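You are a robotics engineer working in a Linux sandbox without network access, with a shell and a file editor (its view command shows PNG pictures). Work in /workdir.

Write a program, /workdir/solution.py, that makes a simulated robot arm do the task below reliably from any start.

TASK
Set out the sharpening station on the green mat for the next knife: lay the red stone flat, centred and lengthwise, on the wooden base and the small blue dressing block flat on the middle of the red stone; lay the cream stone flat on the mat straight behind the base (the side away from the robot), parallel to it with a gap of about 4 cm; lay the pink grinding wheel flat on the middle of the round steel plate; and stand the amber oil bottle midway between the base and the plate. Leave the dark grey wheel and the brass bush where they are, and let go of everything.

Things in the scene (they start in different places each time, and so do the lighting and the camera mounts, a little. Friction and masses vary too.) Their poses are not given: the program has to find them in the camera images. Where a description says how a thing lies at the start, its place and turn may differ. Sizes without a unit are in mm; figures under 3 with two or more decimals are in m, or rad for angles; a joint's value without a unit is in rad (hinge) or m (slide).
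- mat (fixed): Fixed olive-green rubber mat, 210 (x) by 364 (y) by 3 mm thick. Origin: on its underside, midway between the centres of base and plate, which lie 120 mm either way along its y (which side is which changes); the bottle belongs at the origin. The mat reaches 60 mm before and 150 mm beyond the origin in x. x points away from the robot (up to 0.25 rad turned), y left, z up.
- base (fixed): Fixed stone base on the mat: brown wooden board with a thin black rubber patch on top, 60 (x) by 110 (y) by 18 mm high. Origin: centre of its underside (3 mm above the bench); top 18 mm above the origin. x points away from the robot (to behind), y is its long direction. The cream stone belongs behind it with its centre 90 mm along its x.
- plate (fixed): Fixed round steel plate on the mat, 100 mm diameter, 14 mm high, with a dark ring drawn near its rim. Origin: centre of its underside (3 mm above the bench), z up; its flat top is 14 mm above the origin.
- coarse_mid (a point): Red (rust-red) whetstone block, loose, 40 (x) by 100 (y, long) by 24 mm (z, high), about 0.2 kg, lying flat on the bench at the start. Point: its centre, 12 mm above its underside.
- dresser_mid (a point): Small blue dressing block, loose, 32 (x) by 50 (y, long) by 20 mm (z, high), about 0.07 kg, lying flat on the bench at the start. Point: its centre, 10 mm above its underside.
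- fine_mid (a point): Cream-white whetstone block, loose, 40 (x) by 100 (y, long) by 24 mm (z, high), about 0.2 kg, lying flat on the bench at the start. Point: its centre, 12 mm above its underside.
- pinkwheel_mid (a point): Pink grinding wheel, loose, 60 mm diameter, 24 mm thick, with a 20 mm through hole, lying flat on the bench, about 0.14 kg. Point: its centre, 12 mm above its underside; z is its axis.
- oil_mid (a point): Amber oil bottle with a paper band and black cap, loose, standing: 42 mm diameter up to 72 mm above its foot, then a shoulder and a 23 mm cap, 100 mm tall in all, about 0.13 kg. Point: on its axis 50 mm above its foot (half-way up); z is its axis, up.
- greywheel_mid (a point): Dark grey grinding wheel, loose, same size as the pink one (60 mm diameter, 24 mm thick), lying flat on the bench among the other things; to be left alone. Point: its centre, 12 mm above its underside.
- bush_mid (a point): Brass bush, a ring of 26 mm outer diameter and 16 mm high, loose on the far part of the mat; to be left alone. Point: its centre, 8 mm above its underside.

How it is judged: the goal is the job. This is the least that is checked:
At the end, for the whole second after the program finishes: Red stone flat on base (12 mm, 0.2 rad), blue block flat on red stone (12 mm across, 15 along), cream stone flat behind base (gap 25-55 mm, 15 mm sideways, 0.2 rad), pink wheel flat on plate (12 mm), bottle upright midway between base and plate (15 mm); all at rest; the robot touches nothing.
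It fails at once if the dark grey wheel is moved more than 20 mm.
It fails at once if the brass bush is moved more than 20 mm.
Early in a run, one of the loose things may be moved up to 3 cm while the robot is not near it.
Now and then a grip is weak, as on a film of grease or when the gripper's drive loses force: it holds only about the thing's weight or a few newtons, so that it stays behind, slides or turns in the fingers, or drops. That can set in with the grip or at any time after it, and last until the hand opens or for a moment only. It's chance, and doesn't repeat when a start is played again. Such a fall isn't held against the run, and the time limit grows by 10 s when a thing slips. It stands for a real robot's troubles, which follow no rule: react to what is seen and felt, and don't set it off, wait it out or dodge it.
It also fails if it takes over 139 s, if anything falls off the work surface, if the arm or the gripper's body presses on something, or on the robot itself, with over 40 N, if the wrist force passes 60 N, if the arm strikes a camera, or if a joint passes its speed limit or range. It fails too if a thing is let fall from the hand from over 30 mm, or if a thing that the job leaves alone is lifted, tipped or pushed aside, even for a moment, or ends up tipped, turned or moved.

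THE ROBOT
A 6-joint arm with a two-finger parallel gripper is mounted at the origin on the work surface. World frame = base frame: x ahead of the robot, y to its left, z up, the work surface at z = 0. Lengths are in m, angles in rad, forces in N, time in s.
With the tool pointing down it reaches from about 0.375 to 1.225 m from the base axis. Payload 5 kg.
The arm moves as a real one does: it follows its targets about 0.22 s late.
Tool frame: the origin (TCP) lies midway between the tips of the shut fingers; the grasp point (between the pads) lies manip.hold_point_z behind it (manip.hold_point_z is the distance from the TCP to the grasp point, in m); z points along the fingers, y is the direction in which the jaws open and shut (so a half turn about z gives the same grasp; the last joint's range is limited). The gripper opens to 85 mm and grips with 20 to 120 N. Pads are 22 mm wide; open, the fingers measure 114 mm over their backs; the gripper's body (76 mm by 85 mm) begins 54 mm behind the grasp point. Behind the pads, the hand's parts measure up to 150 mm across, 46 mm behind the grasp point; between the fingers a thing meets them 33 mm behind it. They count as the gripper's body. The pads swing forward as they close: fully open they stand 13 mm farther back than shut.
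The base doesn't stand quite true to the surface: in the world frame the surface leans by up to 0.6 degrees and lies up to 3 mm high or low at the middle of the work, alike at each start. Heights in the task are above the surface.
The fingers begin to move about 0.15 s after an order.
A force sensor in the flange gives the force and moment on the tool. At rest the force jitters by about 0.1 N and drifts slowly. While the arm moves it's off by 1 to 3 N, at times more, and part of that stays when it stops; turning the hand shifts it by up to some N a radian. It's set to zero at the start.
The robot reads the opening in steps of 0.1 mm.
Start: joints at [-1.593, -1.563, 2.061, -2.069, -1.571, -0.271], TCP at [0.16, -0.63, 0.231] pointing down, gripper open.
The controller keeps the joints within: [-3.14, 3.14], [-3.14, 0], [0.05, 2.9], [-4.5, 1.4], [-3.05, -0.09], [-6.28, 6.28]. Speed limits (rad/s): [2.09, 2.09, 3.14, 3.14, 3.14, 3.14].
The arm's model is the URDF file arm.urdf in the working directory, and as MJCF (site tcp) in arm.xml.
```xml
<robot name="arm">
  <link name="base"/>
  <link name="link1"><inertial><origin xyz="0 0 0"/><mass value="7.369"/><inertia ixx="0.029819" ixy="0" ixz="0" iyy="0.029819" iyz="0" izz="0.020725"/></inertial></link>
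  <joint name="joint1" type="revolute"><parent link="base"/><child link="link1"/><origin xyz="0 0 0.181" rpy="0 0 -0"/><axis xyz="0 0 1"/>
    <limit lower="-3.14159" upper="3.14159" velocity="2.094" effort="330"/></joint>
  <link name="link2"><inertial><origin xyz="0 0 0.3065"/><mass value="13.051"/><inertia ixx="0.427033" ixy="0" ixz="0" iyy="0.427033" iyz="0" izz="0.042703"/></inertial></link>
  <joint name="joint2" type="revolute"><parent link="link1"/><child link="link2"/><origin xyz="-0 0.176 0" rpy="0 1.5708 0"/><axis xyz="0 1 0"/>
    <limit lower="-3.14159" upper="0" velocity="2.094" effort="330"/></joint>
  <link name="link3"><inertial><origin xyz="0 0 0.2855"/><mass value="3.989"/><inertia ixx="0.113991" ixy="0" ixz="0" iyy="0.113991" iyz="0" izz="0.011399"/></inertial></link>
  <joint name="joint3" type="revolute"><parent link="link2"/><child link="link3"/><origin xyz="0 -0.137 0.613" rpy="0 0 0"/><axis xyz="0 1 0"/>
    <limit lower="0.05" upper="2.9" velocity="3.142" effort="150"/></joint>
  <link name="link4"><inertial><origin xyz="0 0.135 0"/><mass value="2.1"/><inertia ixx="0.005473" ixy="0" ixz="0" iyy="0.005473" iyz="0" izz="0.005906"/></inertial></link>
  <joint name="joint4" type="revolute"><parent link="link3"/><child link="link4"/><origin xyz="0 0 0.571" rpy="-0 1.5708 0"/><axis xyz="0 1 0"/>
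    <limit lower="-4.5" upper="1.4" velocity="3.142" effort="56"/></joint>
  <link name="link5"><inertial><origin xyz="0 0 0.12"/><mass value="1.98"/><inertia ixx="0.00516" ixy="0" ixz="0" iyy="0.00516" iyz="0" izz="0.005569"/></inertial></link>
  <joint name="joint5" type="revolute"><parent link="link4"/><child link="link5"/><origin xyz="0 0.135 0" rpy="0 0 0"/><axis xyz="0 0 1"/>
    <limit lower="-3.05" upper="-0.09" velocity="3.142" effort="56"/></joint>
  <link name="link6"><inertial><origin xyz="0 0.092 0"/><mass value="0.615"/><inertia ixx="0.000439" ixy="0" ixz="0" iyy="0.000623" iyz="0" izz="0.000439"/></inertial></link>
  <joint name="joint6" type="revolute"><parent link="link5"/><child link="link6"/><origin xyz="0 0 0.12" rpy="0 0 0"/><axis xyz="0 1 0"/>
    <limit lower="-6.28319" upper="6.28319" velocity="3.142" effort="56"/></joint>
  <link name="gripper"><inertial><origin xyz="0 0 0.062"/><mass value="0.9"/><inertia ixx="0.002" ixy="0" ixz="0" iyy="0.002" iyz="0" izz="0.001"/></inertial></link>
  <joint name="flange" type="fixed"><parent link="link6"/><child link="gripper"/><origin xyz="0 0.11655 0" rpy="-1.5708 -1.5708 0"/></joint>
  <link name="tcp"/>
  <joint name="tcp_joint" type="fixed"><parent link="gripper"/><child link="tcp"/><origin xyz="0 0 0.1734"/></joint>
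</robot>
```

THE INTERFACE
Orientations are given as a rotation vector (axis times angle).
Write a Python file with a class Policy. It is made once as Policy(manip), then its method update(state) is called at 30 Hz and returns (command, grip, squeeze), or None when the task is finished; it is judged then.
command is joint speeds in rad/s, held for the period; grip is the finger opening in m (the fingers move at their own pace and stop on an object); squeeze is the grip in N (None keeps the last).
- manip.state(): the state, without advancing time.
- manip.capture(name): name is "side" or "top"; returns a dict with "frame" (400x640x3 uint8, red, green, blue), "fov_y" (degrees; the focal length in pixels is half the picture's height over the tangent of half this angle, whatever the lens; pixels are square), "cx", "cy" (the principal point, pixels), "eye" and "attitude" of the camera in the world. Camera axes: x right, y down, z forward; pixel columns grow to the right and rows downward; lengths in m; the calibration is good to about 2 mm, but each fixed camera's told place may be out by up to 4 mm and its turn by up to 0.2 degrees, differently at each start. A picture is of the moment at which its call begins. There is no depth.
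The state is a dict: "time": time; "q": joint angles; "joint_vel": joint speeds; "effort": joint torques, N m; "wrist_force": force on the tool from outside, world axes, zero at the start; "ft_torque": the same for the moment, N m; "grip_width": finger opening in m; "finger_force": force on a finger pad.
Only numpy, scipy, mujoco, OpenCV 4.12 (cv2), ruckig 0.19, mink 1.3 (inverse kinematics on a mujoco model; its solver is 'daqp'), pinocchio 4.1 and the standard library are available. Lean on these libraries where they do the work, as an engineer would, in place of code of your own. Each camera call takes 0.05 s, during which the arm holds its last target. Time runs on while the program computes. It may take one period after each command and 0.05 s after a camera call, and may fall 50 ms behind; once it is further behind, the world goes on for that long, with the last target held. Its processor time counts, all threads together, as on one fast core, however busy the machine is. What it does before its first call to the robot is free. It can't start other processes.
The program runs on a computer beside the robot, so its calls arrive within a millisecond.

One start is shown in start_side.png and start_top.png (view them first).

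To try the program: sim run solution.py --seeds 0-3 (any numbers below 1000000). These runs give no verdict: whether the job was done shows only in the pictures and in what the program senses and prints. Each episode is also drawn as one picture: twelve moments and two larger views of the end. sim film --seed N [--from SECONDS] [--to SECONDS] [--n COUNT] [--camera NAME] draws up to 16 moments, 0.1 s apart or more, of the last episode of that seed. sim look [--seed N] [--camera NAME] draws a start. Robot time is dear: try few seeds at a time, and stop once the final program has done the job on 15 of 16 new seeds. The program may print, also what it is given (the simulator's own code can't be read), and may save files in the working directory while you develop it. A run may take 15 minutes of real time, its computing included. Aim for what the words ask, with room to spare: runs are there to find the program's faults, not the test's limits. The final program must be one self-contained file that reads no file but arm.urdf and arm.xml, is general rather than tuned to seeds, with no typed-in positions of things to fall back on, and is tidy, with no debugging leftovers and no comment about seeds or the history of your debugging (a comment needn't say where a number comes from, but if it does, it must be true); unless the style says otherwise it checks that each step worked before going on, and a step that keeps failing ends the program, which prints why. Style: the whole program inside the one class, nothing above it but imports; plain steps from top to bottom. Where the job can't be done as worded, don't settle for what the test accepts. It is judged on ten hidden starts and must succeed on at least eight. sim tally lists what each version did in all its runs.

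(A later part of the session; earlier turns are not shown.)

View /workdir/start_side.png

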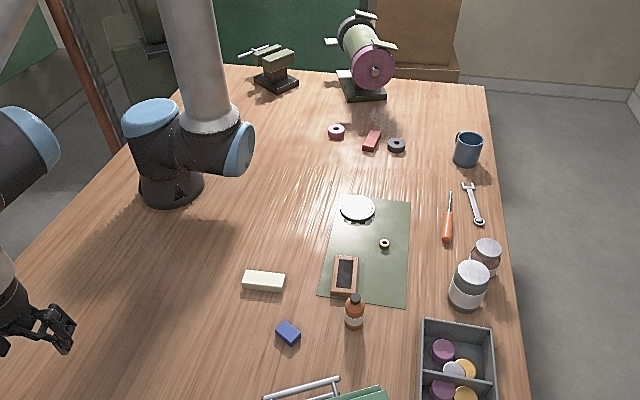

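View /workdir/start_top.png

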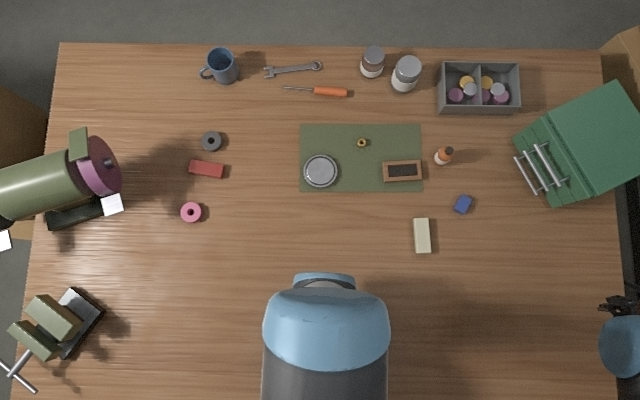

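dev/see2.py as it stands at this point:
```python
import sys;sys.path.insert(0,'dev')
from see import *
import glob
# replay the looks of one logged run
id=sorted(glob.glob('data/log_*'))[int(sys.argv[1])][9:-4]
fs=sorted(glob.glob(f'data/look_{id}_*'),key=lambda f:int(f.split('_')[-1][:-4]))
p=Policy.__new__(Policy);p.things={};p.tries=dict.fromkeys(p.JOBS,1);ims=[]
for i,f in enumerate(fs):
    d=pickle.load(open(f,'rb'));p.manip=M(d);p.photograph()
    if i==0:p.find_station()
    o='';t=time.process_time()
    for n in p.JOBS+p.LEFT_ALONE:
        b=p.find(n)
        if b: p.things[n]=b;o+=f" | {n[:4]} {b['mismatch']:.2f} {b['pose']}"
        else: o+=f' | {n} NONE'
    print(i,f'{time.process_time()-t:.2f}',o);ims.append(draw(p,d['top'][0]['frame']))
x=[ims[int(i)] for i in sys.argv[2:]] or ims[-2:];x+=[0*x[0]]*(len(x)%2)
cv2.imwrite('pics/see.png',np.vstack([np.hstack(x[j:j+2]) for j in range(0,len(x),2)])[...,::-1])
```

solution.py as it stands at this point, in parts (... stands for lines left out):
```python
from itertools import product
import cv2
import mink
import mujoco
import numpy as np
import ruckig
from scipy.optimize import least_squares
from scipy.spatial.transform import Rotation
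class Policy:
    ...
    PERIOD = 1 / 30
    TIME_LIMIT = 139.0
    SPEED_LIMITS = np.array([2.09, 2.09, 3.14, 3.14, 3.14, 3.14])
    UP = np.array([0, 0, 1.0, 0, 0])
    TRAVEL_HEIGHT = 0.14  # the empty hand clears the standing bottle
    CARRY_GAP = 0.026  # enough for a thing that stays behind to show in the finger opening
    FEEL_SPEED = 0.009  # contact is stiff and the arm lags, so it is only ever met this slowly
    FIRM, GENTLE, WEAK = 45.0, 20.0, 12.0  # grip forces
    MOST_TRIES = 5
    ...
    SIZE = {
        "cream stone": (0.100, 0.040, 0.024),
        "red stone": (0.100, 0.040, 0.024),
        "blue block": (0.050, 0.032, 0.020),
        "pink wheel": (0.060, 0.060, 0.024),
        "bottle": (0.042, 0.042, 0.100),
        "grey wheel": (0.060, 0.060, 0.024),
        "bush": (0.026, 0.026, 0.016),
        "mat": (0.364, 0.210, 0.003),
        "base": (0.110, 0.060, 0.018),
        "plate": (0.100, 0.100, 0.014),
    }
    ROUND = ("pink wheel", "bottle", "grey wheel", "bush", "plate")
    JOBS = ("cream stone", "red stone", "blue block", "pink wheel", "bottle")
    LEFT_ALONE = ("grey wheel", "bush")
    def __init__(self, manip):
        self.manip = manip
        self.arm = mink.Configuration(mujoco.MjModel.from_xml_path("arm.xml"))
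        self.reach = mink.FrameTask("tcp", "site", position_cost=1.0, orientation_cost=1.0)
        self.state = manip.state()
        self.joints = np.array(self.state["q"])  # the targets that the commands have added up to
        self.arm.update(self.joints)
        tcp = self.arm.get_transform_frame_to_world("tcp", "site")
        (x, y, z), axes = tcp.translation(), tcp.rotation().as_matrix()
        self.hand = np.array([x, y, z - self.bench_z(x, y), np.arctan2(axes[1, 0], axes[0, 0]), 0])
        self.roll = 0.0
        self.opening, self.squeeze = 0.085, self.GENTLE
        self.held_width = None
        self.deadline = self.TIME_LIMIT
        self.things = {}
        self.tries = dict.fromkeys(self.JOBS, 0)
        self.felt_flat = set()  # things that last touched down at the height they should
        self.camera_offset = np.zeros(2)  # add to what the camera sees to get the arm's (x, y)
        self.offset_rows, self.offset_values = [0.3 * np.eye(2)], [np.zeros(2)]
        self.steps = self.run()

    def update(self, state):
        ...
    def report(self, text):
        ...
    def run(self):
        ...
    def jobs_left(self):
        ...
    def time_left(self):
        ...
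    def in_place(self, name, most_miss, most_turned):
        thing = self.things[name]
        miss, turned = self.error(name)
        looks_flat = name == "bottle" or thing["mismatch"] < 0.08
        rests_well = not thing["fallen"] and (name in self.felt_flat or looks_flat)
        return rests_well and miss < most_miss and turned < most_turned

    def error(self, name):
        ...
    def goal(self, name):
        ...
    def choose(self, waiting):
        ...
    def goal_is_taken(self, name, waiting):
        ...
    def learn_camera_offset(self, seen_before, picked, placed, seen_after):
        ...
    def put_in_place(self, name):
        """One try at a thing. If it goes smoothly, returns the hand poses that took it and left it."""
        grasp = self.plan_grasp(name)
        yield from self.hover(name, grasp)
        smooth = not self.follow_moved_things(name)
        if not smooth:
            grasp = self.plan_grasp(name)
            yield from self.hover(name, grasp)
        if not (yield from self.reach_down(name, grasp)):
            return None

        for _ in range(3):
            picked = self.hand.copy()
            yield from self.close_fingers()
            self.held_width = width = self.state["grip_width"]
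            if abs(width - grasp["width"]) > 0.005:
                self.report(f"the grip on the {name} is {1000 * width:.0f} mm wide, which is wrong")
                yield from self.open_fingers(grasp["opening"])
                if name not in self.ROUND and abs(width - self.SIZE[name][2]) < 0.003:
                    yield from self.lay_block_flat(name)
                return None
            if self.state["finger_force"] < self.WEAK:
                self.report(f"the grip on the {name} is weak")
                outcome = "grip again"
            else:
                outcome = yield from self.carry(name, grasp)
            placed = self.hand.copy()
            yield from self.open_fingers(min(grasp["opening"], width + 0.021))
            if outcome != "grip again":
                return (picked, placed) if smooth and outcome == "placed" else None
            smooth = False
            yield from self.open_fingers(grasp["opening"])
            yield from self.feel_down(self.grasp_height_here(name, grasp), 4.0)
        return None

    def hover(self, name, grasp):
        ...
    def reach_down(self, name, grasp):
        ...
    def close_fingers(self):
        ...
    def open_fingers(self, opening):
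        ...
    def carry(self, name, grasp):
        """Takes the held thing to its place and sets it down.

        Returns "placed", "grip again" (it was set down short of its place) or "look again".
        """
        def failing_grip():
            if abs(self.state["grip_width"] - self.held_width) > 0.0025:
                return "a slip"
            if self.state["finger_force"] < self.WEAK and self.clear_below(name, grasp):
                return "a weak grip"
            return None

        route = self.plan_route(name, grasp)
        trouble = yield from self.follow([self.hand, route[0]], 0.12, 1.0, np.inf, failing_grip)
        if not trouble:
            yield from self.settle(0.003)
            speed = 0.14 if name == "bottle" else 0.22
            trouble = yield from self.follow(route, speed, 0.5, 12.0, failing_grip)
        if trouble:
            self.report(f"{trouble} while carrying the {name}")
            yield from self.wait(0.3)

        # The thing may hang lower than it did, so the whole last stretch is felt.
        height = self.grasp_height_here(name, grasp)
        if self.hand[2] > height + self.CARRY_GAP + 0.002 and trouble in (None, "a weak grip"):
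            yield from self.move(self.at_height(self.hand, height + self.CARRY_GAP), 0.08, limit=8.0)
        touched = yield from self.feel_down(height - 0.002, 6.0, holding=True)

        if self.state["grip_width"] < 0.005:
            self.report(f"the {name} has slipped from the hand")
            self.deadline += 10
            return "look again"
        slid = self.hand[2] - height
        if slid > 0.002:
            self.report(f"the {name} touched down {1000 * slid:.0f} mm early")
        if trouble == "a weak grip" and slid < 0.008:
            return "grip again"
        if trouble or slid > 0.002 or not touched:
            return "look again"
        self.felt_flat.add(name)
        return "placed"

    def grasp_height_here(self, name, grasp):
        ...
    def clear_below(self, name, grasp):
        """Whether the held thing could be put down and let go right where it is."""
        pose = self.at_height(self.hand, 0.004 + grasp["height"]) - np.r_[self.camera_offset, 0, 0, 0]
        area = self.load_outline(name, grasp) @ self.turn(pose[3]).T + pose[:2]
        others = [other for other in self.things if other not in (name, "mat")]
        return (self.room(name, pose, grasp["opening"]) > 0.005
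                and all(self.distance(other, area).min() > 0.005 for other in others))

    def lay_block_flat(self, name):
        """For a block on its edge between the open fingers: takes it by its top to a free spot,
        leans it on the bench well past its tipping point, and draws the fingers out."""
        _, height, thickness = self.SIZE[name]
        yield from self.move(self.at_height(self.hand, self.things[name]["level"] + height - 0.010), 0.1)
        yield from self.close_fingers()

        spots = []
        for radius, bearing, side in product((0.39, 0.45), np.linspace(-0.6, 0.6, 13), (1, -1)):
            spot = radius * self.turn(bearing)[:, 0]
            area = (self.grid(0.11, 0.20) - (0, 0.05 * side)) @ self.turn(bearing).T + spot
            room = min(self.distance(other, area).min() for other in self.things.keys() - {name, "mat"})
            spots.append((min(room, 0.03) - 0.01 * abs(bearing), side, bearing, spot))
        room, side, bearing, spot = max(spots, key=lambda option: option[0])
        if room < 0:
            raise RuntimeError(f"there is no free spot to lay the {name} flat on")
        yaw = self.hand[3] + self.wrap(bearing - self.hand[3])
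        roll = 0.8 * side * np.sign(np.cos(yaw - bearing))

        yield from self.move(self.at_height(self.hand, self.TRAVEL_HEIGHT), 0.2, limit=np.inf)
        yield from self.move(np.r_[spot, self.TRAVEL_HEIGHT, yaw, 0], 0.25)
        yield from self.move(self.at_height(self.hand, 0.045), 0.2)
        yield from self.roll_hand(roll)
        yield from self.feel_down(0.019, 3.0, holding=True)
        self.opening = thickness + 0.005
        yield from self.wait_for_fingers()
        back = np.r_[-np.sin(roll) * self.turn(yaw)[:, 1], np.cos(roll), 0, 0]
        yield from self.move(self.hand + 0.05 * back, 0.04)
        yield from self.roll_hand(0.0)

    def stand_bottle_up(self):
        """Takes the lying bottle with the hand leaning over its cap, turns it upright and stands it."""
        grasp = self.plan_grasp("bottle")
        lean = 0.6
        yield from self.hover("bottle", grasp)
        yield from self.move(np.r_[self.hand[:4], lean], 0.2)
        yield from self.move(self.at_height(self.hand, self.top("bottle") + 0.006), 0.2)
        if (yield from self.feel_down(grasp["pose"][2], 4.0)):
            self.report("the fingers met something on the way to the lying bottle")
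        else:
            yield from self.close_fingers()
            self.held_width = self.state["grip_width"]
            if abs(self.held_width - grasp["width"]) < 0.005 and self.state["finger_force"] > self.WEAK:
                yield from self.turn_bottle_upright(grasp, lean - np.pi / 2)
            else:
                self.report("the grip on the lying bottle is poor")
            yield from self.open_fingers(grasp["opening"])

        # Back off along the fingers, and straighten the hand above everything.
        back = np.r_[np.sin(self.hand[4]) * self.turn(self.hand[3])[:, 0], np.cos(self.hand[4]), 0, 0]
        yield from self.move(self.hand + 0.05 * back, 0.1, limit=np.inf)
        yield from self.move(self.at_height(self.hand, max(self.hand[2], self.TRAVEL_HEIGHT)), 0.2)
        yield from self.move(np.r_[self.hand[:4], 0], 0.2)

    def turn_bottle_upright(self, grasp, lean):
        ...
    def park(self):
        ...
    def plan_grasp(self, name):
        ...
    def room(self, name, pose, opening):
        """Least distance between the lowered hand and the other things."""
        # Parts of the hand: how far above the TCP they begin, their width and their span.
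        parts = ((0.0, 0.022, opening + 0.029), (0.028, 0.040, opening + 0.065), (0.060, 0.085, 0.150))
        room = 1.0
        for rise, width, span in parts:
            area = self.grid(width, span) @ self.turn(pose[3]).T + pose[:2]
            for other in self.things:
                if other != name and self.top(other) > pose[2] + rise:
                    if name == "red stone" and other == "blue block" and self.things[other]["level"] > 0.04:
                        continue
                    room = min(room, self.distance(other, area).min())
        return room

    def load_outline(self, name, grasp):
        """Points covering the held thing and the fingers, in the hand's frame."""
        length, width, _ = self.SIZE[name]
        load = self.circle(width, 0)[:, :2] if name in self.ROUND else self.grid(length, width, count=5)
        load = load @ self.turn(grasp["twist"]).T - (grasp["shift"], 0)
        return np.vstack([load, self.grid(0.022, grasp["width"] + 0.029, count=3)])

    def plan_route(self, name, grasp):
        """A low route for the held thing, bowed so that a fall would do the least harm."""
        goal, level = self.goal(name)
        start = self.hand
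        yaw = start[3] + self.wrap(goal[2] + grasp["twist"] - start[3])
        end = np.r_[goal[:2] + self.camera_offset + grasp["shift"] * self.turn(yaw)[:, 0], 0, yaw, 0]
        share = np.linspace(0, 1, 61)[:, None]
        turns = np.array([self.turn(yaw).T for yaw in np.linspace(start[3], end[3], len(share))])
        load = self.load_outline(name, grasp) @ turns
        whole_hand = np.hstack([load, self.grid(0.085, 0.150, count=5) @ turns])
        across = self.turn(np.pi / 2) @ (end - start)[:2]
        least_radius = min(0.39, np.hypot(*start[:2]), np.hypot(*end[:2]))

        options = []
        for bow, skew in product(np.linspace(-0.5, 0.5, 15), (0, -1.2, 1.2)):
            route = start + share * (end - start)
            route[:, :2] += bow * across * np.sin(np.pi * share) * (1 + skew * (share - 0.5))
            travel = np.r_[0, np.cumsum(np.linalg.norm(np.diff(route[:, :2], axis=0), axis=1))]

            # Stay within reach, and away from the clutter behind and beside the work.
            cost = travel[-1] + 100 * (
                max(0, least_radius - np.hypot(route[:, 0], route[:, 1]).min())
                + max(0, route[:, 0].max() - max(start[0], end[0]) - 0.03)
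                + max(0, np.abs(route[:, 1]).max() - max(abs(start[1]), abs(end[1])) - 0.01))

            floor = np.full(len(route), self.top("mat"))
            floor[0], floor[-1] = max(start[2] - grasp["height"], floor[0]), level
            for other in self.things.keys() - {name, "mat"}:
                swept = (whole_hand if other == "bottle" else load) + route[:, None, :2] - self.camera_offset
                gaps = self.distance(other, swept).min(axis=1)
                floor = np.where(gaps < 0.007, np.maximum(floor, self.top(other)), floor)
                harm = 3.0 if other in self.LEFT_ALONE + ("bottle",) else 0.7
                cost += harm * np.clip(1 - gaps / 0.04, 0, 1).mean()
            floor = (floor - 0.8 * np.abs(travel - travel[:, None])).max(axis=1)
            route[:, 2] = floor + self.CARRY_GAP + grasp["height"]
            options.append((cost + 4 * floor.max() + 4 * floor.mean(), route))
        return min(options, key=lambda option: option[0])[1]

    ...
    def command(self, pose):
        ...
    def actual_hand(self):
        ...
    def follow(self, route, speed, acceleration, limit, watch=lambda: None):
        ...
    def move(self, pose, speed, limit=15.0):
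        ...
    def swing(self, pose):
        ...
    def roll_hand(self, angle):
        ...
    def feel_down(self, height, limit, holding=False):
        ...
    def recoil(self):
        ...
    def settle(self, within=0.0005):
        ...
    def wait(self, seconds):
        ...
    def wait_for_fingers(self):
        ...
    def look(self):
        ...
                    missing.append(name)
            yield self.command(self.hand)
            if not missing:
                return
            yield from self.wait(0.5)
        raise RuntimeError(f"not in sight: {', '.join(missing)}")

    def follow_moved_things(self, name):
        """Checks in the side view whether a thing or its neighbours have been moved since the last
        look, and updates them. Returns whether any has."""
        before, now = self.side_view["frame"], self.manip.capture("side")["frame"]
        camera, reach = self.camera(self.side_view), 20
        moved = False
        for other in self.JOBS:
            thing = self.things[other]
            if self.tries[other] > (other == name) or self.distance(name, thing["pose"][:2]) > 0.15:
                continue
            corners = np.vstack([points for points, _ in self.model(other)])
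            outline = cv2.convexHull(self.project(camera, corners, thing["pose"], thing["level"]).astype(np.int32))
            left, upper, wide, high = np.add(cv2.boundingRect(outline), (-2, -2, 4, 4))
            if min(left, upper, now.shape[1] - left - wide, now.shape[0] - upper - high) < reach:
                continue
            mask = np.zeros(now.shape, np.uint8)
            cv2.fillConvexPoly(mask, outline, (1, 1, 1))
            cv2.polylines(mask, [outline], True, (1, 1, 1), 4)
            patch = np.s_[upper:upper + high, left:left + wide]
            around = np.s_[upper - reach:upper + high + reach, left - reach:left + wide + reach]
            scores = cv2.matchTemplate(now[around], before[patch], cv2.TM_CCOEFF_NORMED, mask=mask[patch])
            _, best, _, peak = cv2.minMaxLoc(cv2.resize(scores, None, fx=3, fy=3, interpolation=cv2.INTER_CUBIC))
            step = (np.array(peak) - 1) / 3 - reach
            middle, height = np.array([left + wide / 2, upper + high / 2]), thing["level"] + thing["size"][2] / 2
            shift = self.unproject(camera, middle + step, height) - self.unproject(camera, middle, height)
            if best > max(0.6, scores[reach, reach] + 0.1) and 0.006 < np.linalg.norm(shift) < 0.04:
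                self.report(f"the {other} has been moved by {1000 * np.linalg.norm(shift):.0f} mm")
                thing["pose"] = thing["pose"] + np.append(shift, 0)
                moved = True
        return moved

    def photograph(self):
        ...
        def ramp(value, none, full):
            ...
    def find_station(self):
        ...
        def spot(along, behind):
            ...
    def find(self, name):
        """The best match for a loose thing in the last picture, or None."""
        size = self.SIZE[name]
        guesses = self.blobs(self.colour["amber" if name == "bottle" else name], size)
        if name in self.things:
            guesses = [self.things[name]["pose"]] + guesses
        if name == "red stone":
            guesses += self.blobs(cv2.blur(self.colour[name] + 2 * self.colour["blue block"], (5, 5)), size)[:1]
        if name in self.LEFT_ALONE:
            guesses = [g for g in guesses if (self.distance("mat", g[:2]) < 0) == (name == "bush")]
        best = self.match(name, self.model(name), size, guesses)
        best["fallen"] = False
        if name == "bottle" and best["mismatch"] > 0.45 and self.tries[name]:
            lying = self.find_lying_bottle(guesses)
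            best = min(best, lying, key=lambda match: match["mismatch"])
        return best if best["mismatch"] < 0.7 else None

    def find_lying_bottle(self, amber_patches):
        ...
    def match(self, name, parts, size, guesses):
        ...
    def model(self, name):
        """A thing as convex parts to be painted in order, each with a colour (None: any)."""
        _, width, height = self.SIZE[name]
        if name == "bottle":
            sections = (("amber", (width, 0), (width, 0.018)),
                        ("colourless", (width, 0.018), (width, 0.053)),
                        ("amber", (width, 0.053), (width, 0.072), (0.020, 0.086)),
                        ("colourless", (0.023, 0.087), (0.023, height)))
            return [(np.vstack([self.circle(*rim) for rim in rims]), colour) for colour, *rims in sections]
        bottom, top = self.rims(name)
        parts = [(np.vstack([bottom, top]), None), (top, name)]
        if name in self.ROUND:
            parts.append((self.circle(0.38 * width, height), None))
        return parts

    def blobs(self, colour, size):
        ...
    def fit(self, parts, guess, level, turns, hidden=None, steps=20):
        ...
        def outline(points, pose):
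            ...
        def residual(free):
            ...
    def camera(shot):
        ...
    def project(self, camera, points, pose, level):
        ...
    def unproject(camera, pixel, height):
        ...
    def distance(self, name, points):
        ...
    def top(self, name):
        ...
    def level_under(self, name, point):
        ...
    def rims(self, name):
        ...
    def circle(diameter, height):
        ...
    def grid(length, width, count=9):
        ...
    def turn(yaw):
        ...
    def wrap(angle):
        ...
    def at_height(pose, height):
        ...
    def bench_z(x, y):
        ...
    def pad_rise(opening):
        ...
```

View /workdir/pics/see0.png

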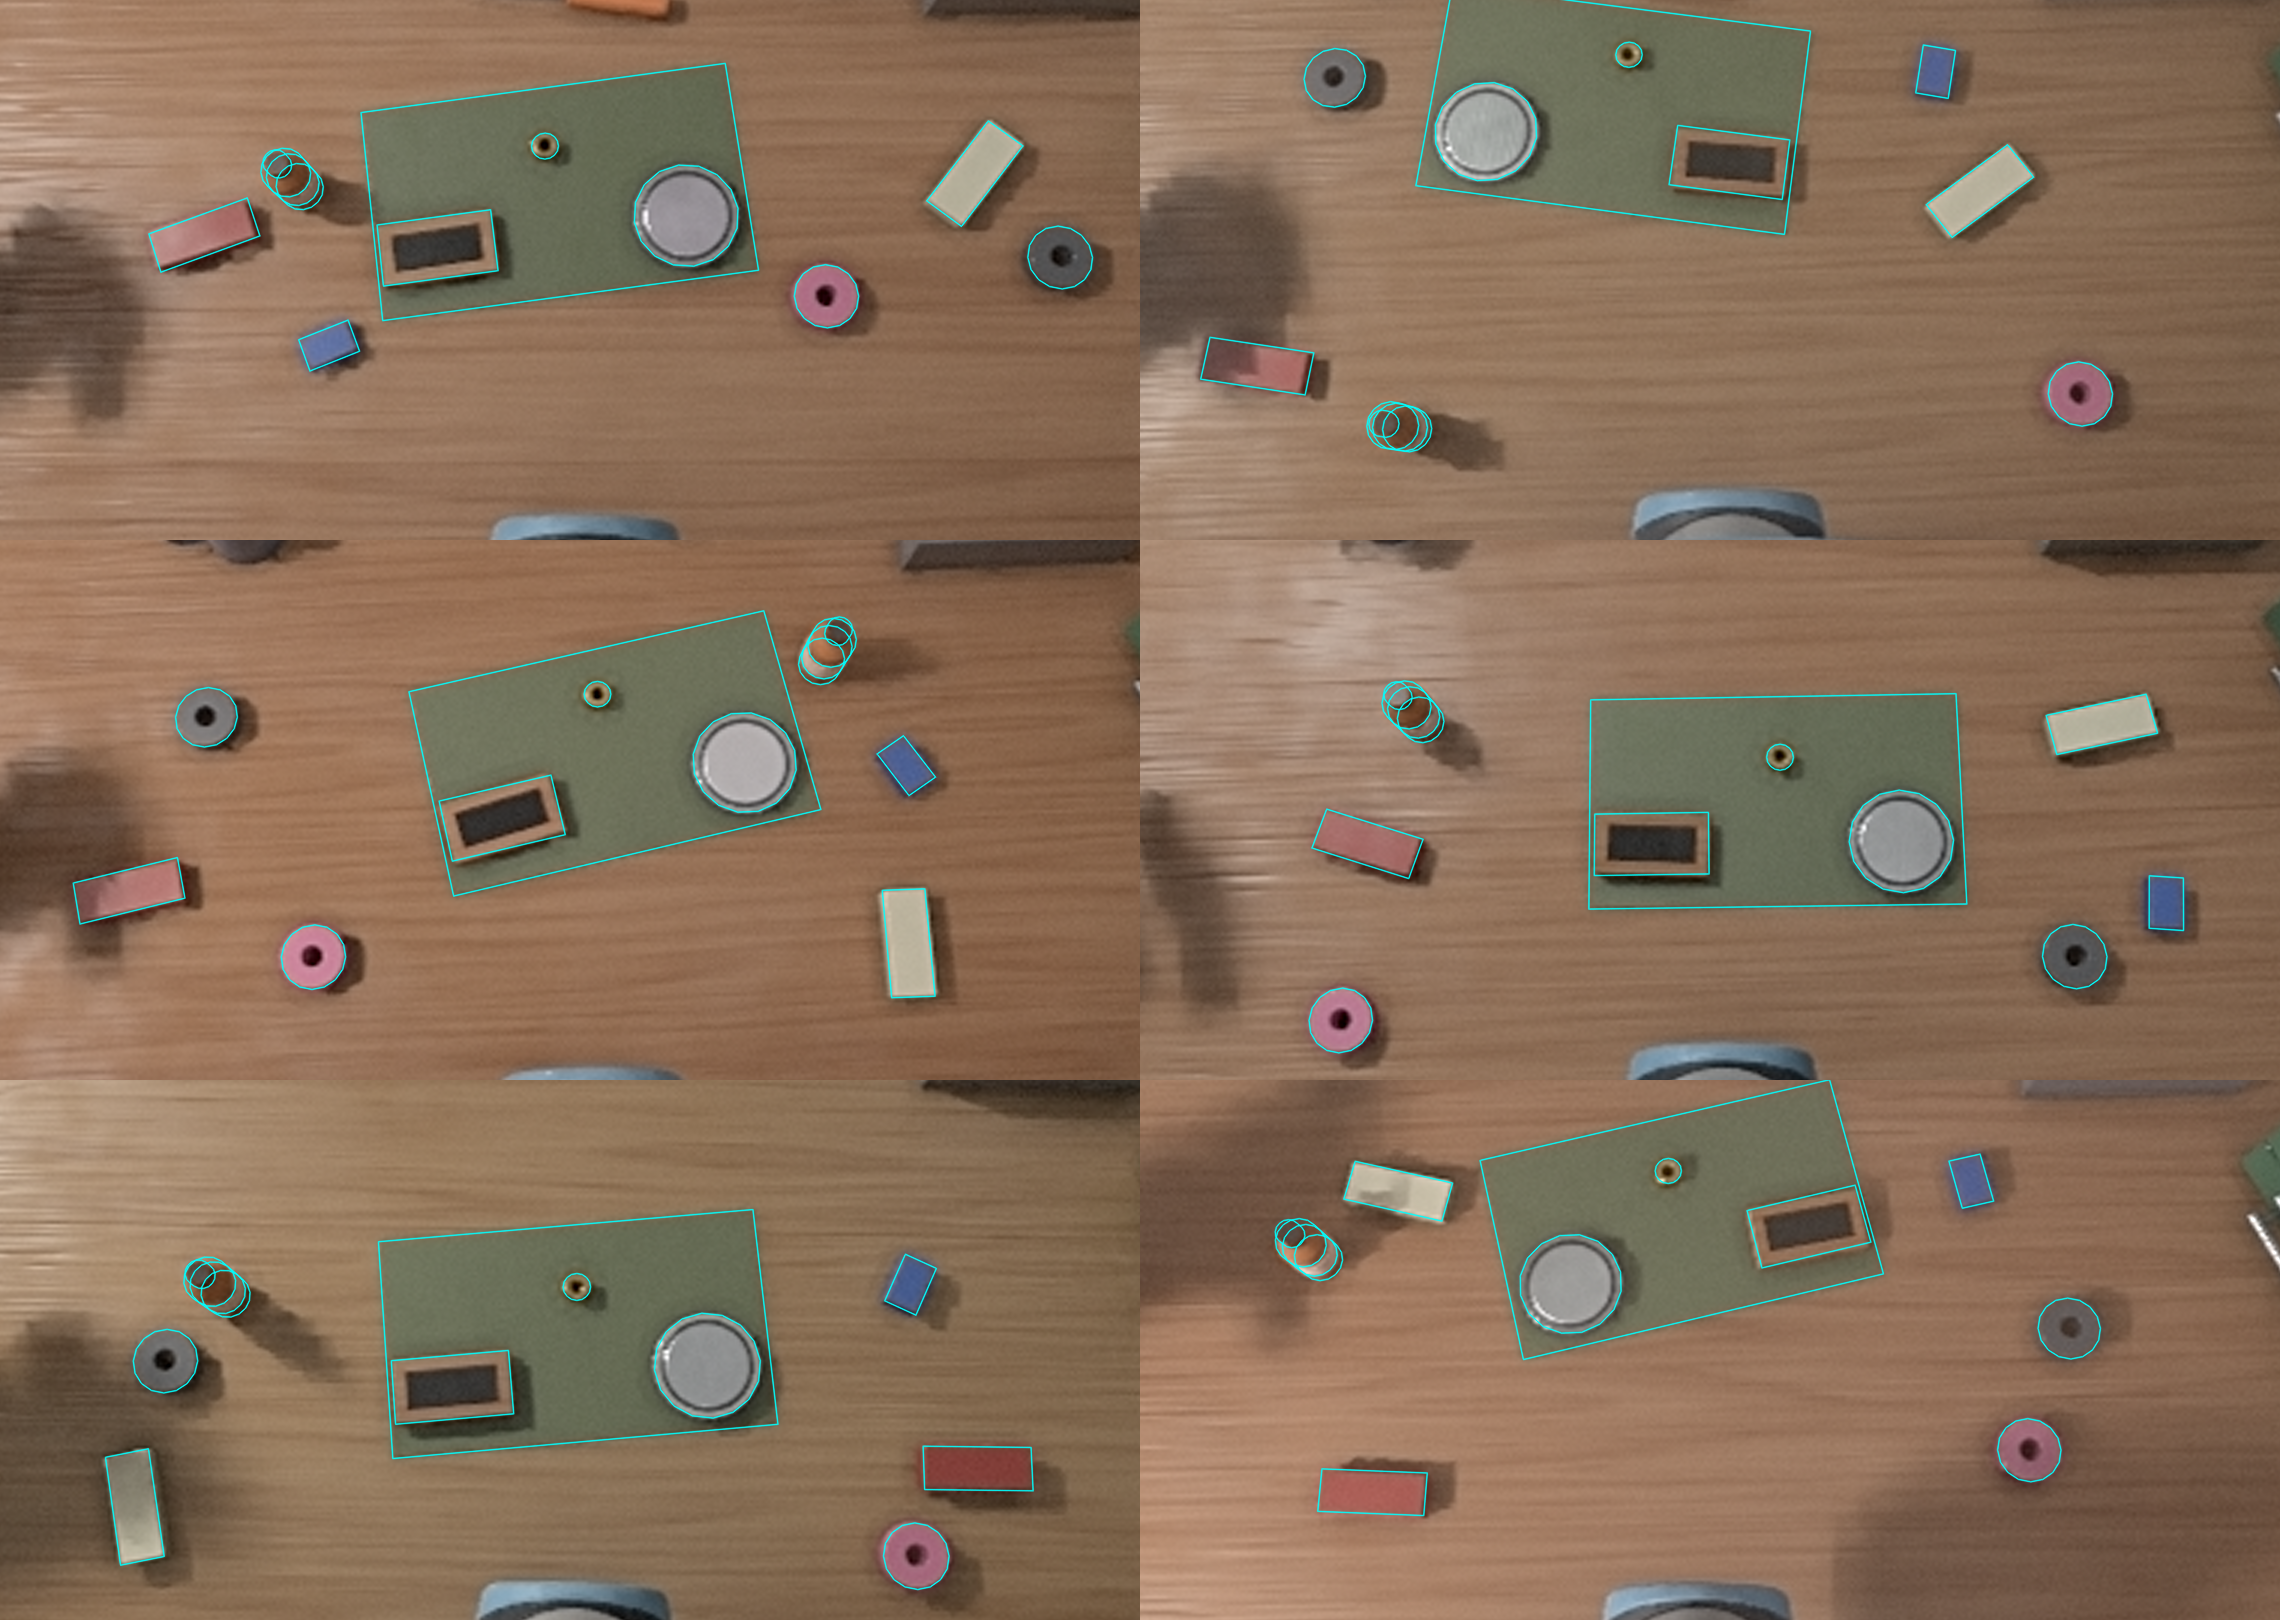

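```bash
cd /workdir; python - <<'E'
s=open('solution.py').read()
def rep(a,b):
    global s
    assert s.count(a)==1,a
    s=s.replace(a,b)
rep('return best if best["mismatch"] < 0.7 else None','return best if best["mismatch"] < (0.6 if name == "bottle" else 0.35) else None')
rep('''        looks_flat = name == "bottle" or thing["mismatch"] < 0.08
        rests_well = not thing["fallen"] and (name in self.felt_flat or looks_flat)
''','''        if name == "bottle":
            rests_well = not thing["fallen"]
        else:
            rests_well = thing["mismatch"] < (0.2 if name in self.felt_flat else 0.08)
''')
rep('''        self.held_width = None
''','')
rep('self.held_width = width = self.state','width = self.state')
rep('''        def failing_grip():
            if abs(self.state["grip_width"] - self.held_width) > 0.0025:''','''        held_width = self.state["grip_width"]

        def failing_grip():
            if not held_width - 0.0025 < self.state["grip_width"] < grasp["width"] + 0.003:''')
rep('''            self.held_width = self.state["grip_width"]
            if abs(self.held_width - grasp["width"]) < 0.005 and''','''            if abs(self.state["grip_width"] - grasp["width"]) < 0.005 and''')
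rep('''        others = [other for other in self.things if other not in (name, "mat")]
''','')
rep("> 0.005 for other in others))","> 0.005 for other in self.obstacles(name)))")
s=s.replace('self.things.keys() - {name, "mat"}','self.obstacles(name)')
rep('''            for other in self.things:
                if other != name and self.top(other) > pose[2] + rise:
                    if name == "red stone" and other == "blue block" and self.things[other]["level"] > 0.04:
                        continue
''','''            for other in self.obstacles(name):
                if self.top(other) > pose[2] + rise:
''')
rep('''    def load_outline(''','''    def obstacles(self, name):
        """What can be in a thing's way. The blue block rides along when it lies on the red stone."""
        rides = name == "red stone" and self.things["blue block"]["level"] >= self.top(name)
        return [other for other in self.things if other not in (name, "mat") and not (rides and other == "blue block")]

    def load_outline(''')
rep('''        smooth = not self.follow_moved_things(name)''','''        smooth = not self.update_moved_things(name)''')
rep("def follow_moved_things","def update_moved_things")
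rep('''            return "look again"
        slid =''','''            return "look again"
        slid =''')
rep("self.deadline += 10","self.deadline += 10  # a slip extends the time limit")
open('solution.py','w').write(s)
E
export OMP_NUM_THREADS=1 OPENBLAS_NUM_THREADS=1; python dev/see2.py -5 | cut -c1-150|tail -3; sed -n 300,590p solution.py; sim run solution.py --seeds 200-203
```

```text
4 0.29  | crea 0.01 [ 0.468 -0.26  -0.518] | red  0.01 [ 0.521  0.083 -1.441] | blue 0.01 [ 0.521  0.076 -1.459] | pink 0.00 [ 0.557 -0.153 -1.54 ] | 
5 0.26  | crea 0.01 [ 0.612  0.096 -1.446] | red  0.01 [ 0.521  0.083 -1.445] | blue 0.01 [ 0.521  0.076 -1.459] | pink 0.00 [ 0.557 -0.154 -1.54 ] | 
6 0.34  | crea 0.01 [ 0.612  0.096 -1.448] | red  0.01 [ 0.521  0.082 -1.438] | blue 0.01 [ 0.522  0.082 -1.459] | pink 0.00 [ 0.557 -0.153 -1.54 ] | 
            area = (self.grid(0.11, 0.20) - (0, 0.05 * side)) @ self.turn(bearing).T + spot
            room = min(self.distance(other, area).min() for other in self.obstacles(name))
            spots.append((min(room, 0.03) - 0.01 * abs(bearing), side, bearing, spot))
        room, side, bearing, spot = max(spots, key=lambda option: option[0])
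        if room < 0:
            raise RuntimeError(f"there is no free spot to lay the {name} flat on")
        yaw = self.hand[3] + self.wrap(bearing - self.hand[3])
        roll = 0.8 * side * np.sign(np.cos(yaw - bearing))

        yield from self.move(self.at_height(self.hand, self.TRAVEL_HEIGHT), 0.2, limit=np.inf)
        yield from self.move(np.r_[spot, self.TRAVEL_HEIGHT, yaw, 0], 0.25)
        yield from self.move(self.at_height(self.hand, 0.045), 0.2)
        yield from self.roll_hand(roll)
        yield from self.feel_down(0.019, 3.0, holding=True)
        self.opening = thickness + 0.005
        yield from self.wait_for_fingers()
        back = np.r_[-np.sin(roll) * self.turn(yaw)[:, 1], np.cos(roll), 0, 0]
        yield from self.move(self.hand + 0.05 * back, 0.04)
        yield from self.roll_hand(0.0)

    def stand_bottle_up(self):
        """Takes the lying bottle with the hand leaning over its cap, turns it upright and stands it."""
        grasp = self.plan_grasp("bottle")
        lean = 0.6
        yield from self.hover("bottle", grasp)
        yield from self.move(np.r_[self.hand[:4], lean], 0.2)
        yield from self.move(self.at_height(self.hand, self.top("bottle") + 0.006), 0.2)
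        if (yield from self.feel_down(grasp["pose"][2], 4.0)):
            self.report("the fingers met something on the way to the lying bottle")
        else:
            yield from self.close_fingers()
            if abs(self.state["grip_width"] - grasp["width"]) < 0.005 and self.state["finger_force"] > self.WEAK:
                yield from self.turn_bottle_upright(grasp, lean - np.pi / 2)
            else:
                self.report("the grip on the lying bottle is poor")
            yield from self.open_fingers(grasp["opening"])

        # Back off along the fingers, and straighten the hand above everything.
        back = np.r_[np.sin(self.hand[4]) * self.turn(self.hand[3])[:, 0], np.cos(self.hand[4]), 0, 0]
        yield from self.move(self.hand + 0.05 * back, 0.1, limit=np.inf)
        yield from self.move(self.at_height(self.hand, max(self.hand[2], self.TRAVEL_HEIGHT)), 0.2)
        yield from self.move(np.r_[self.hand[:4], 0], 0.2)

    def turn_bottle_upright(self, grasp, lean):
        """The hand ends up leaning away from the robot, where the wrist has room."""
        goal, level = self.goal("bottle")
        yaw = goal[2] + np.pi / 2
        yaw += 2 * np.pi * np.round((self.hand[3] - yaw) / (2 * np.pi))
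        off_axis = self.SIZE["bottle"][1] / 2 - grasp["height"] - 0.0008
        spot = goal[:2] + self.camera_offset + off_axis * self.turn(yaw)[:, 0]
        height = level + self.SIZE["bottle"][2] / 2 + grasp["shift"]
        for pose in (self.at_height(self.hand, self.TRAVEL_HEIGHT),
                     np.r_[self.hand[:2], self.TRAVEL_HEIGHT, self.hand[3], 0],
                     np.r_[spot, self.TRAVEL_HEIGHT, yaw, 0],
                     np.r_[spot, self.TRAVEL_HEIGHT, yaw, lean],
                     np.r_[spot, height + 0.016, yaw, lean]):
            yield from self.move(pose, 0.2, limit=np.inf)
        yield from self.feel_down(height - 0.012, 6.0, holding=True)

    def park(self):
        """Takes the arm out of the top camera's view of the work."""
        yield from self.move(self.at_height(self.hand, max(self.TRAVEL_HEIGHT, self.hand[2])), 0.3, limit=np.inf)
        bearing, radius = -1.1, 0.48
        yaw = self.hand[3] - np.pi * np.round((self.hand[3] - bearing) / np.pi)
        yield from self.swing(np.array([radius * np.cos(bearing), radius * np.sin(bearing), 0.17, yaw, 0]))
        yield from self.wait(0.15)

    # ------------------------------------------------------------------ planning

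    def plan_grasp(self, name):
        """The most central and deepest grasp that leaves room around the hand."""
        thing = self.things[name]
        length, width, _ = thing["size"]
        x, y, yaw = thing["pose"]
        if thing["fallen"]:
            pose = np.r_[(x, y) + 0.002 * self.turn(yaw)[:, 0], thing["level"] + 0.011, yaw, 0]
            return dict(pose=pose, opening=0.068, room=self.room(name, pose, 0.068), width=width,
                        height=0.011, shift=0.002)

        # Each way to hold it: the hand's yaw, its twist against the thing, the width, the shift along it.
        if name in self.ROUND:
            ways = [(yaw, 0, width, 0) for yaw in np.arange(24) * np.pi / 24]
        else:
            ways = [(yaw, 0, width, shift) for shift in np.linspace(-0.3, 0.3, 7) * length]
        if name == "blue block":
            ways.append((yaw + np.pi / 2, np.pi / 2, length, 0))
        heights = (0.053,) if name == "bottle" else (0.004, 0.012)

        bearing = np.arctan2(y, x)
        options = []
        for (yaw, twist, width, shift), height, play in product(ways, heights, (0.026, 0.020, 0.014)):
            yaw = bearing + self.wrap(yaw - bearing)
            pose = np.r_[(x, y) + shift * self.turn(yaw)[:, 0], thing["level"] + height, yaw, 0]
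            opening = min(width + play, 0.085)
            room = self.room(name, pose, opening)
            merit = min(room, 0.015) + 0.4 * play - 0.25 * abs(shift) - height - 0.004 * twist
            if name in self.ROUND:  # jaws that open along x keep clear of the machines at the bench's ends
                merit -= 0.002 * abs(np.cos(yaw))
            options.append((merit, dict(pose=pose, opening=opening, room=room, width=width,
                                        height=height, shift=shift, twist=twist)))
        return max(options, key=lambda option: option[0])[1]

    def room(self, name, pose, opening):
        """Least distance between the lowered hand and the other things."""
        # Parts of the hand: how far above the TCP they begin, their width and their span.
        parts = ((0.0, 0.022, opening + 0.029), (0.028, 0.040, opening + 0.065), (0.060, 0.085, 0.150))
        room = 1.0
        for rise, width, span in parts:
            area = self.grid(width, span) @ self.turn(pose[3]).T + pose[:2]
            for other in self.obstacles(name):
                if self.top(other) > pose[2] + rise:
                    room = min(room, self.distance(other, area).min())
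        return room

    def obstacles(self, name):
        """What can be in a thing's way. The blue block rides along when it lies on the red stone."""
        rides = name == "red stone" and self.things["blue block"]["level"] >= self.top(name)
        return [other for other in self.things if other not in (name, "mat") and not (rides and other == "blue block")]

    def load_outline(self, name, grasp):
        """Points covering the held thing and the fingers, in the hand's frame."""
        length, width, _ = self.SIZE[name]
        load = self.circle(width, 0)[:, :2] if name in self.ROUND else self.grid(length, width, count=5)
        load = load @ self.turn(grasp["twist"]).T - (grasp["shift"], 0)
        return np.vstack([load, self.grid(0.022, grasp["width"] + 0.029, count=3)])

    def plan_route(self, name, grasp):
        """A low route for the held thing, bowed so that a fall would do the least harm."""
        goal, level = self.goal(name)
        start = self.hand
        yaw = start[3] + self.wrap(goal[2] + grasp["twist"] - start[3])
        end = np.r_[goal[:2] + self.camera_offset + grasp["shift"] * self.turn(yaw)[:, 0], 0, yaw, 0]
        share = np.linspace(0, 1, 61)[:, None]
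        turns = np.array([self.turn(yaw).T for yaw in np.linspace(start[3], end[3], len(share))])
        load = self.load_outline(name, grasp) @ turns
        whole_hand = np.hstack([load, self.grid(0.085, 0.150, count=5) @ turns])
        across = self.turn(np.pi / 2) @ (end - start)[:2]
        least_radius = min(0.39, np.hypot(*start[:2]), np.hypot(*end[:2]))

        options = []
        for bow, skew in product(np.linspace(-0.5, 0.5, 15), (0, -1.2, 1.2)):
            route = start + share * (end - start)
            route[:, :2] += bow * across * np.sin(np.pi * share) * (1 + skew * (share - 0.5))
            travel = np.r_[0, np.cumsum(np.linalg.norm(np.diff(route[:, :2], axis=0), axis=1))]

            # Stay within reach, and away from the clutter behind and beside the work.
            cost = travel[-1] + 100 * (
                max(0, least_radius - np.hypot(route[:, 0], route[:, 1]).min())
                + max(0, route[:, 0].max() - max(start[0], end[0]) - 0.03)
                + max(0, np.abs(route[:, 1]).max() - max(abs(start[1]), abs(end[1])) - 0.01))

            floor = np.full(len(route), self.top("mat"))
            floor[0], floor[-1] = max(start[2] - grasp["height"], floor[0]), level
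            for other in self.obstacles(name):
                swept = (whole_hand if other == "bottle" else load) + route[:, None, :2] - self.camera_offset
                gaps = self.distance(other, swept).min(axis=1)
                floor = np.where(gaps < 0.007, np.maximum(floor, self.top(other)), floor)
                harm = 3.0 if other in self.LEFT_ALONE + ("bottle",) else 0.7
                cost += harm * np.clip(1 - gaps / 0.04, 0, 1).mean()
            floor = (floor - 0.8 * np.abs(travel - travel[:, None])).max(axis=1)
            route[:, 2] = floor + self.CARRY_GAP + grasp["height"]
            options.append((cost + 4 * floor.max() + 4 * floor.mean(), route))
        return min(options, key=lambda option: option[0])[1]

    # ------------------------------------------------------------------ moving

    def command(self, pose):
        """The command that brings the arm's target to a hand pose within one period."""
        x, y, height, yaw, tilt = self.hand = np.array(pose)
        rotation = mink.SO3.from_rpy_radians(np.pi + self.roll, tilt, yaw)
        position = np.array([x, y, height + self.bench_z(x, y)])
        self.reach.set_target(mink.SE3.from_rotation_and_translation(rotation, position))
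        self.arm.update(self.joints)
        for _ in range(2):
            self.arm.integrate_inplace(mink.solve_ik(self.arm, [self.reach], 1.0, "daqp", 1e-6), 1.0)
        speeds = (self.arm.q - self.joints) / self.PERIOD
        speeds /= max(1.0, np.max(np.abs(speeds) / (0.85 * self.SPEED_LIMITS)))
        self.joints = self.joints + speeds * self.PERIOD
        return speeds, self.opening, self.squeeze

    def actual_hand(self):
        """The hand pose, with the position that the lagging arm really has."""
        self.arm.update(np.array(self.state["q"]))
        x, y, z = self.arm.get_transform_frame_to_world("tcp", "site").translation()
        return np.r_[x, y, z - self.bench_z(x, y), self.hand[3:]]

    def follow(self, route, speed, acceleration, limit, watch=lambda: None):
        """Runs along a list of hand poses. Stops early, and returns why, on a bump or when the watch says so."""
        steps = np.diff(route, axis=0)
        turning = np.abs(steps[:, 3:]).max(axis=1) * speed / 1.3
        marks = np.r_[0, np.cumsum(np.maximum(np.linalg.norm(steps[:, :3], axis=1), turning) + 1e-9)]
        request, timing = ruckig.InputParameter(1), ruckig.Trajectory(1)
        request.current_position, request.target_position = [0.0], [marks[-1]]
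        request.max_velocity, request.max_acceleration = [speed], [acceleration]
        request.max_jerk = [10 * acceleration]
        ruckig.Ruckig(1).calculate(request, timing)

        forces = [self.state["wrist_force"]] * 10  # the reading drifts as the hand turns
        for time in np.arange(self.PERIOD, timing.duration + self.PERIOD, self.PERIOD):
            mark = timing.at_time(min(time, timing.duration))[0][0]
            yield self.command([np.interp(mark, marks, column) for column in np.transpose(route)])
            forces.append(self.state["wrist_force"])
            if np.linalg.norm(forces[-1] - forces[-11]) > limit:
                yield from self.recoil()
                return "a bump"
            if trouble := watch():
                return trouble
        return None

    def move(self, pose, speed, limit=15.0):
        return (yield from self.follow(np.array([self.hand, pose]), speed, 1.0, limit))

    def swing(self, pose):
        """Moves the empty hand around the robot's base, above everything on the bench."""
        route = np.linspace(self.hand, pose, 30)
        ends = np.array([self.hand, pose])
        bearings = np.linspace(*np.arctan2(ends[:, 1], ends[:, 0]), 30)
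        radii = np.linspace(*np.hypot(ends[:, 0], ends[:, 1]), 30)
        route[:, 0], route[:, 1] = radii * np.cos(bearings), radii * np.sin(bearings)
        if (yield from self.follow(route, 0.7, 1.8, 20.0)):
            raise RuntimeError("the arm bumped into something")
        yield from self.settle(0.01)

    def roll_hand(self, angle):
        """Leans the hand sideways, towards one finger, about the TCP."""
        start = self.roll
        for phase in np.linspace(0, np.pi, 36):
            self.roll = start + (angle - start) * (1 - np.cos(phase)) / 2
            yield self.command(self.hand)
        yield from self.wait(0.3)

    def feel_down(self, height, limit, holding=False):
        """Creeps down to a height. Stops early, and returns True, when the wrist feels the limit."""
        yield from self.settle(0.002)
        rest = self.state["wrist_force"][2]
        while self.actual_hand()[2] > height + 0.0005:
            if holding and self.state["grip_width"] < 0.005:
                break
            lower = max(self.hand[2] - self.FEEL_SPEED * self.PERIOD, height)
            yield self.command(self.at_height(self.hand, lower))
            if self.state["wrist_force"][2] - rest > limit:
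                yield from self.recoil()
                return True
        return False

    def recoil(self):
        """Stops the lagging arm where it is, by briefly pulling the target back past it."""
        here = self.actual_hand()
        back = here - np.clip(2 * (self.hand - here), -0.01, 0.01)
        back[2] = max(back[2], here[2])
        for pose in (back, back, here):
            yield self.command(pose)

    def settle(self, within=0.0005):
        """Waits until the arm has caught up with its target."""
        for _ in range(30):
            if np.linalg.norm(self.actual_hand() - self.hand) < within:
                break
            yield self.command(self.hand)

    def wait(self, seconds):
        for _ in range(round(seconds / self.PERIOD)):
            yield self.command(self.hand)

    def wait_for_fingers(self):
        yield from self.wait(0.25)
        for _ in range(15):
            before = self.state["grip_width"]
            yield from self.wait(0.1)
            if abs(self.state["grip_width"] - before) < 0.0005:
                break

    # ------------------------------------------------------------------ seeing

    def look(self):
        """Finds all the loose things."""
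        for _ in range(3):
            self.side_view = self.manip.capture("side")
            self.photograph()
            missing = []
            for name in self.JOBS + self.LEFT_ALONE:
                thing = self.find(name)
                if thing is not None:
                    self.things[name] = thing
                elif name in self.JOBS or name not in self.things:
                    missing.append(name)
            yield self.command(self.hand)
            if not missing:
                return
            yield from self.wait(0.5)
        raise RuntimeError(f"not in sight: {', '.join(missing)}")
seed 200: ran (98.01 s, 3.66 s of it while the program computed)
  peaks (forces smoothed over 0.04 s; joint_speed as a share of its limit): {'wrist_N': 22.98, 'joint_speed': 0.69}
  printed:
      3.9 s  the cream stone has been moved by 30 mm
     96.7 s  cream stone in place: off by 0.3 mm and 0.00 rad
     96.7 s  red stone in place: off by 4.3 mm and 0.02 rad
     96.7 s  blue block in place: off by 1.7 mm and 0.03 rad
     96.7 s  pink wheel in place: off by 0.6 mm and 0.00 rad
     96.7 s  bottle in place: off by 1.1 mm and 0.00 rad
seed 201: ran (85.08 s, 2.57 s of it while the program computed)
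  peaks (forces smoothed over 0.04 s; joint_speed as a share of its limit): {'wrist_N': 25.63, 'joint_speed': 0.69}
  printed:
     69.8 s  the grip on the bottle is weak
     83.8 s  cream stone in place: off by 2.6 mm and 0.01 rad
     83.8 s  red stone in place: off by 1.5 mm and 0.01 rad
     83.8 s  blue block in place: off by 3.2 mm and 0.01 rad
     83.8 s  pink wheel in place: off by 1.9 mm and 0.00 rad
     83.8 s  bottle in place: off by 0.5 mm and 0.00 rad
seed 202: ran (96.6 s, 3.62 s of it while the program computed)
  peaks (forces smoothed over 0.04 s; joint_speed as a share of its limit): {'wrist_N': 19.62, 'joint_speed': 0.69}
  printed:
     95.3 s  cream stone in place: off by 1.5 mm and 0.01 rad
     95.3 s  red stone in place: off by 2.0 mm and 0.01 rad
     95.3 s  blue block in place: off by 0.3 mm and 0.02 rad
     95.3 s  pink wheel in place: off by 1.2 mm and 0.00 rad
     95.3 s  bottle in place: off by 0.5 mm and 0.00 rad
seed 203: ran (85.53 s, 2.74 s of it while the program computed)
  peaks (forces smoothed over 0.04 s; joint_speed as a share of its limit): {'wrist_N': 19.24, 'joint_speed': 0.68}
  printed:
      4.6 s  the red stone has been moved by 20 mm
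     84.2 s  cream stone in place: off by 4.2 mm and 0.00 rad
     84.2 s  red stone in place: off by 3.5 mm and 0.00 rad
     84.2 s  blue block in place: off by 2.8 mm and 0.01 rad
     84.2 s  pink wheel in place: off by 1.5 mm and 0.00 rad
     84.2 s  bottle in place: off by 2.1 mm and 0.00 rad
seed 200 drawn, picture: /workdir/pics/film_77_200.png
seed 201 drawn, picture: /workdir/pics/film_77_201.png
seed 202 drawn, picture: /workdir/pics/film_77_202.png
seed 203 drawn, picture: /workdir/pics/film_77_203.png
4 run
```

```bash
cd /workdir; python - <<'E'
s=open('solution.py').read()
def rep(a,b):
    global s
    assert s.count(a)==1,a
    s=s.replace(a,b)
rep('''        while self.actual_hand()[2] > height + 0.0005:
            if holding and self.state["grip_width"] < 0.005:
                break
''','''        for _ in range(round((abs(self.hand[2] - height) / self.FEEL_SPEED + 1.0) / self.PERIOD)):
            if self.actual_hand()[2] < height + 0.0005 or (holding and self.state["grip_width"] < 0.005):
                break
''')
open('solution.py','w').write(s)
E
sim run solution.py --seeds 300-303; sim run solution.py --seeds 304-307
```

```text
seed 300: ran (99.71 s, 2.76 s of it while the program computed)
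  peaks (forces smoothed over 0.04 s; joint_speed as a share of its limit): {'wrist_N': 24.16, 'joint_speed': 0.63}
  printed:
     98.4 s  cream stone in place: off by 4.6 mm and 0.01 rad
     98.4 s  red stone in place: off by 1.2 mm and 0.01 rad
     98.4 s  blue block in place: off by 0.4 mm and 0.03 rad
     98.4 s  pink wheel in place: off by 1.4 mm and 0.00 rad
     98.4 s  bottle in place: off by 1.8 mm and 0.00 rad
seed 301: ran (99.03 s, 3.42 s of it while the program computed)
  peaks (forces smoothed over 0.04 s; joint_speed as a share of its limit): {'wrist_N': 22.73, 'joint_speed': 0.69}
  printed:
     97.7 s  cream stone in place: off by 3.8 mm and 0.00 rad
     97.7 s  red stone in place: off by 3.2 mm and 0.01 rad
     97.7 s  blue block in place: off by 0.6 mm and 0.00 rad
     97.7 s  pink wheel in place: off by 1.0 mm and 0.00 rad
     97.7 s  bottle in place: off by 1.6 mm and 0.00 rad
seed 302: ran (99.82 s, 3.14 s of it while the program computed)
  peaks (forces smoothed over 0.04 s; joint_speed as a share of its limit): {'wrist_N': 22.27, 'joint_speed': 0.7}
  printed:
     98.5 s  cream stone in place: off by 1.7 mm and 0.00 rad
     98.5 s  red stone in place: off by 2.3 mm and 0.01 rad
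     98.5 s  blue block in place: off by 0.6 mm and 0.02 rad
     98.5 s  pink wheel in place: off by 1.1 mm and 0.00 rad
     98.5 s  bottle in place: off by 1.1 mm and 0.00 rad
seed 303: ran (81.16 s, 2.27 s of it while the program computed)
  peaks (forces smoothed over 0.04 s; joint_speed as a share of its limit): {'wrist_N': 20.64, 'joint_speed': 0.69}
  printed:
      3.7 s  the bottle has been moved by 28 mm
      7.4 s  the grip on the cream stone is weak
     79.9 s  cream stone in place: off by 1.6 mm and 0.01 rad
     79.9 s  red stone in place: off by 1.2 mm and 0.00 rad
     79.9 s  blue block in place: off by 2.8 mm and 0.02 rad
     79.9 s  pink wheel in place: off by 3.1 mm and 0.00 rad
     79.9 s  bottle in place: off by 0.4 mm and 0.00 rad
seed 300 drawn, picture: /workdir/pics/film_81_300.png
seed 301 drawn, picture: /workdir/pics/film_81_301.png
seed 302 drawn, picture: /workdir/pics/film_81_302.png
seed 303 drawn, picture: /workdir/pics/film_81_303.png
4 run
seed 304: ran (80.89 s, 2.81 s of it while the program computed)
  peaks (forces smoothed over 0.04 s; joint_speed as a share of its limit): {'wrist_N': 22.71, 'joint_speed': 0.71}
  printed:
     79.6 s  cream stone in place: off by 0.6 mm and 0.02 rad
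     79.6 s  red stone in place: off by 1.7 mm and 0.02 rad
     79.6 s  blue block in place: off by 0.4 mm and 0.01 rad
     79.6 s  pink wheel in place: off by 2.1 mm and 0.00 rad
     79.6 s  bottle in place: off by 0.8 mm and 0.00 rad
seed 305: ran (85.23 s, 2.98 s of it while the program computed)
  peaks (forces smoothed over 0.04 s; joint_speed as a share of its limit): {'wrist_N': 23.62, 'joint_speed': 0.63}
  printed:
     83.9 s  cream stone in place: off by 2.1 mm and 0.00 rad
     83.9 s  red stone in place: off by 1.1 mm and 0.00 rad
     83.9 s  blue block in place: off by 1.2 mm and 0.01 rad
     83.9 s  pink wheel in place: off by 1.2 mm and 0.00 rad
     83.9 s  bottle in place: off by 2.7 mm and 0.00 rad
seed 306: ran (84.95 s, 2.2 s of it while the program computed)
  peaks (forces smoothed over 0.04 s; joint_speed as a share of its limit): {'wrist_N': 19.44, 'joint_speed': 0.7}
  printed:
     83.7 s  cream stone in place: off by 2.9 mm and 0.01 rad
     83.7 s  red stone in place: off by 1.6 mm and 0.02 rad
     83.7 s  blue block in place: off by 1.7 mm and 0.01 rad
     83.7 s  pink wheel in place: off by 3.6 mm and 0.00 rad
     83.7 s  bottle in place: off by 2.2 mm and 0.00 rad
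seed 307: ran (119.79 s, 3.08 s of it while the program computed)
  peaks (forces smoothed over 0.04 s; joint_speed as a share of its limit): {'wrist_N': 16.89, 'joint_speed': 0.67}
  printed:
     27.6 s  a weak grip while carrying the red stone
     28.1 s  the red stone has slipped from the hand
     64.0 s  the blue block touched down 5 mm early
    118.5 s  cream stone in place: off by 2.3 mm and 0.01 rad
    118.5 s  red stone in place: off by 2.3 mm and 0.01 rad
    118.5 s  blue block in place: off by 3.2 mm and 0.03 rad
    118.5 s  pink wheel in place: off by 2.1 mm and 0.00 rad
    118.5 s  bottle in place: off by 3.3 mm and 0.00 rad
seed 304 drawn, picture: /workdir/pics/film_85_304.png
seed 305 drawn, picture: /workdir/pics/film_85_305.png
seed 306 drawn, picture: /workdir/pics/film_85_306.png
seed 307 drawn, picture: /workdir/pics/film_85_307.png
4 run
```

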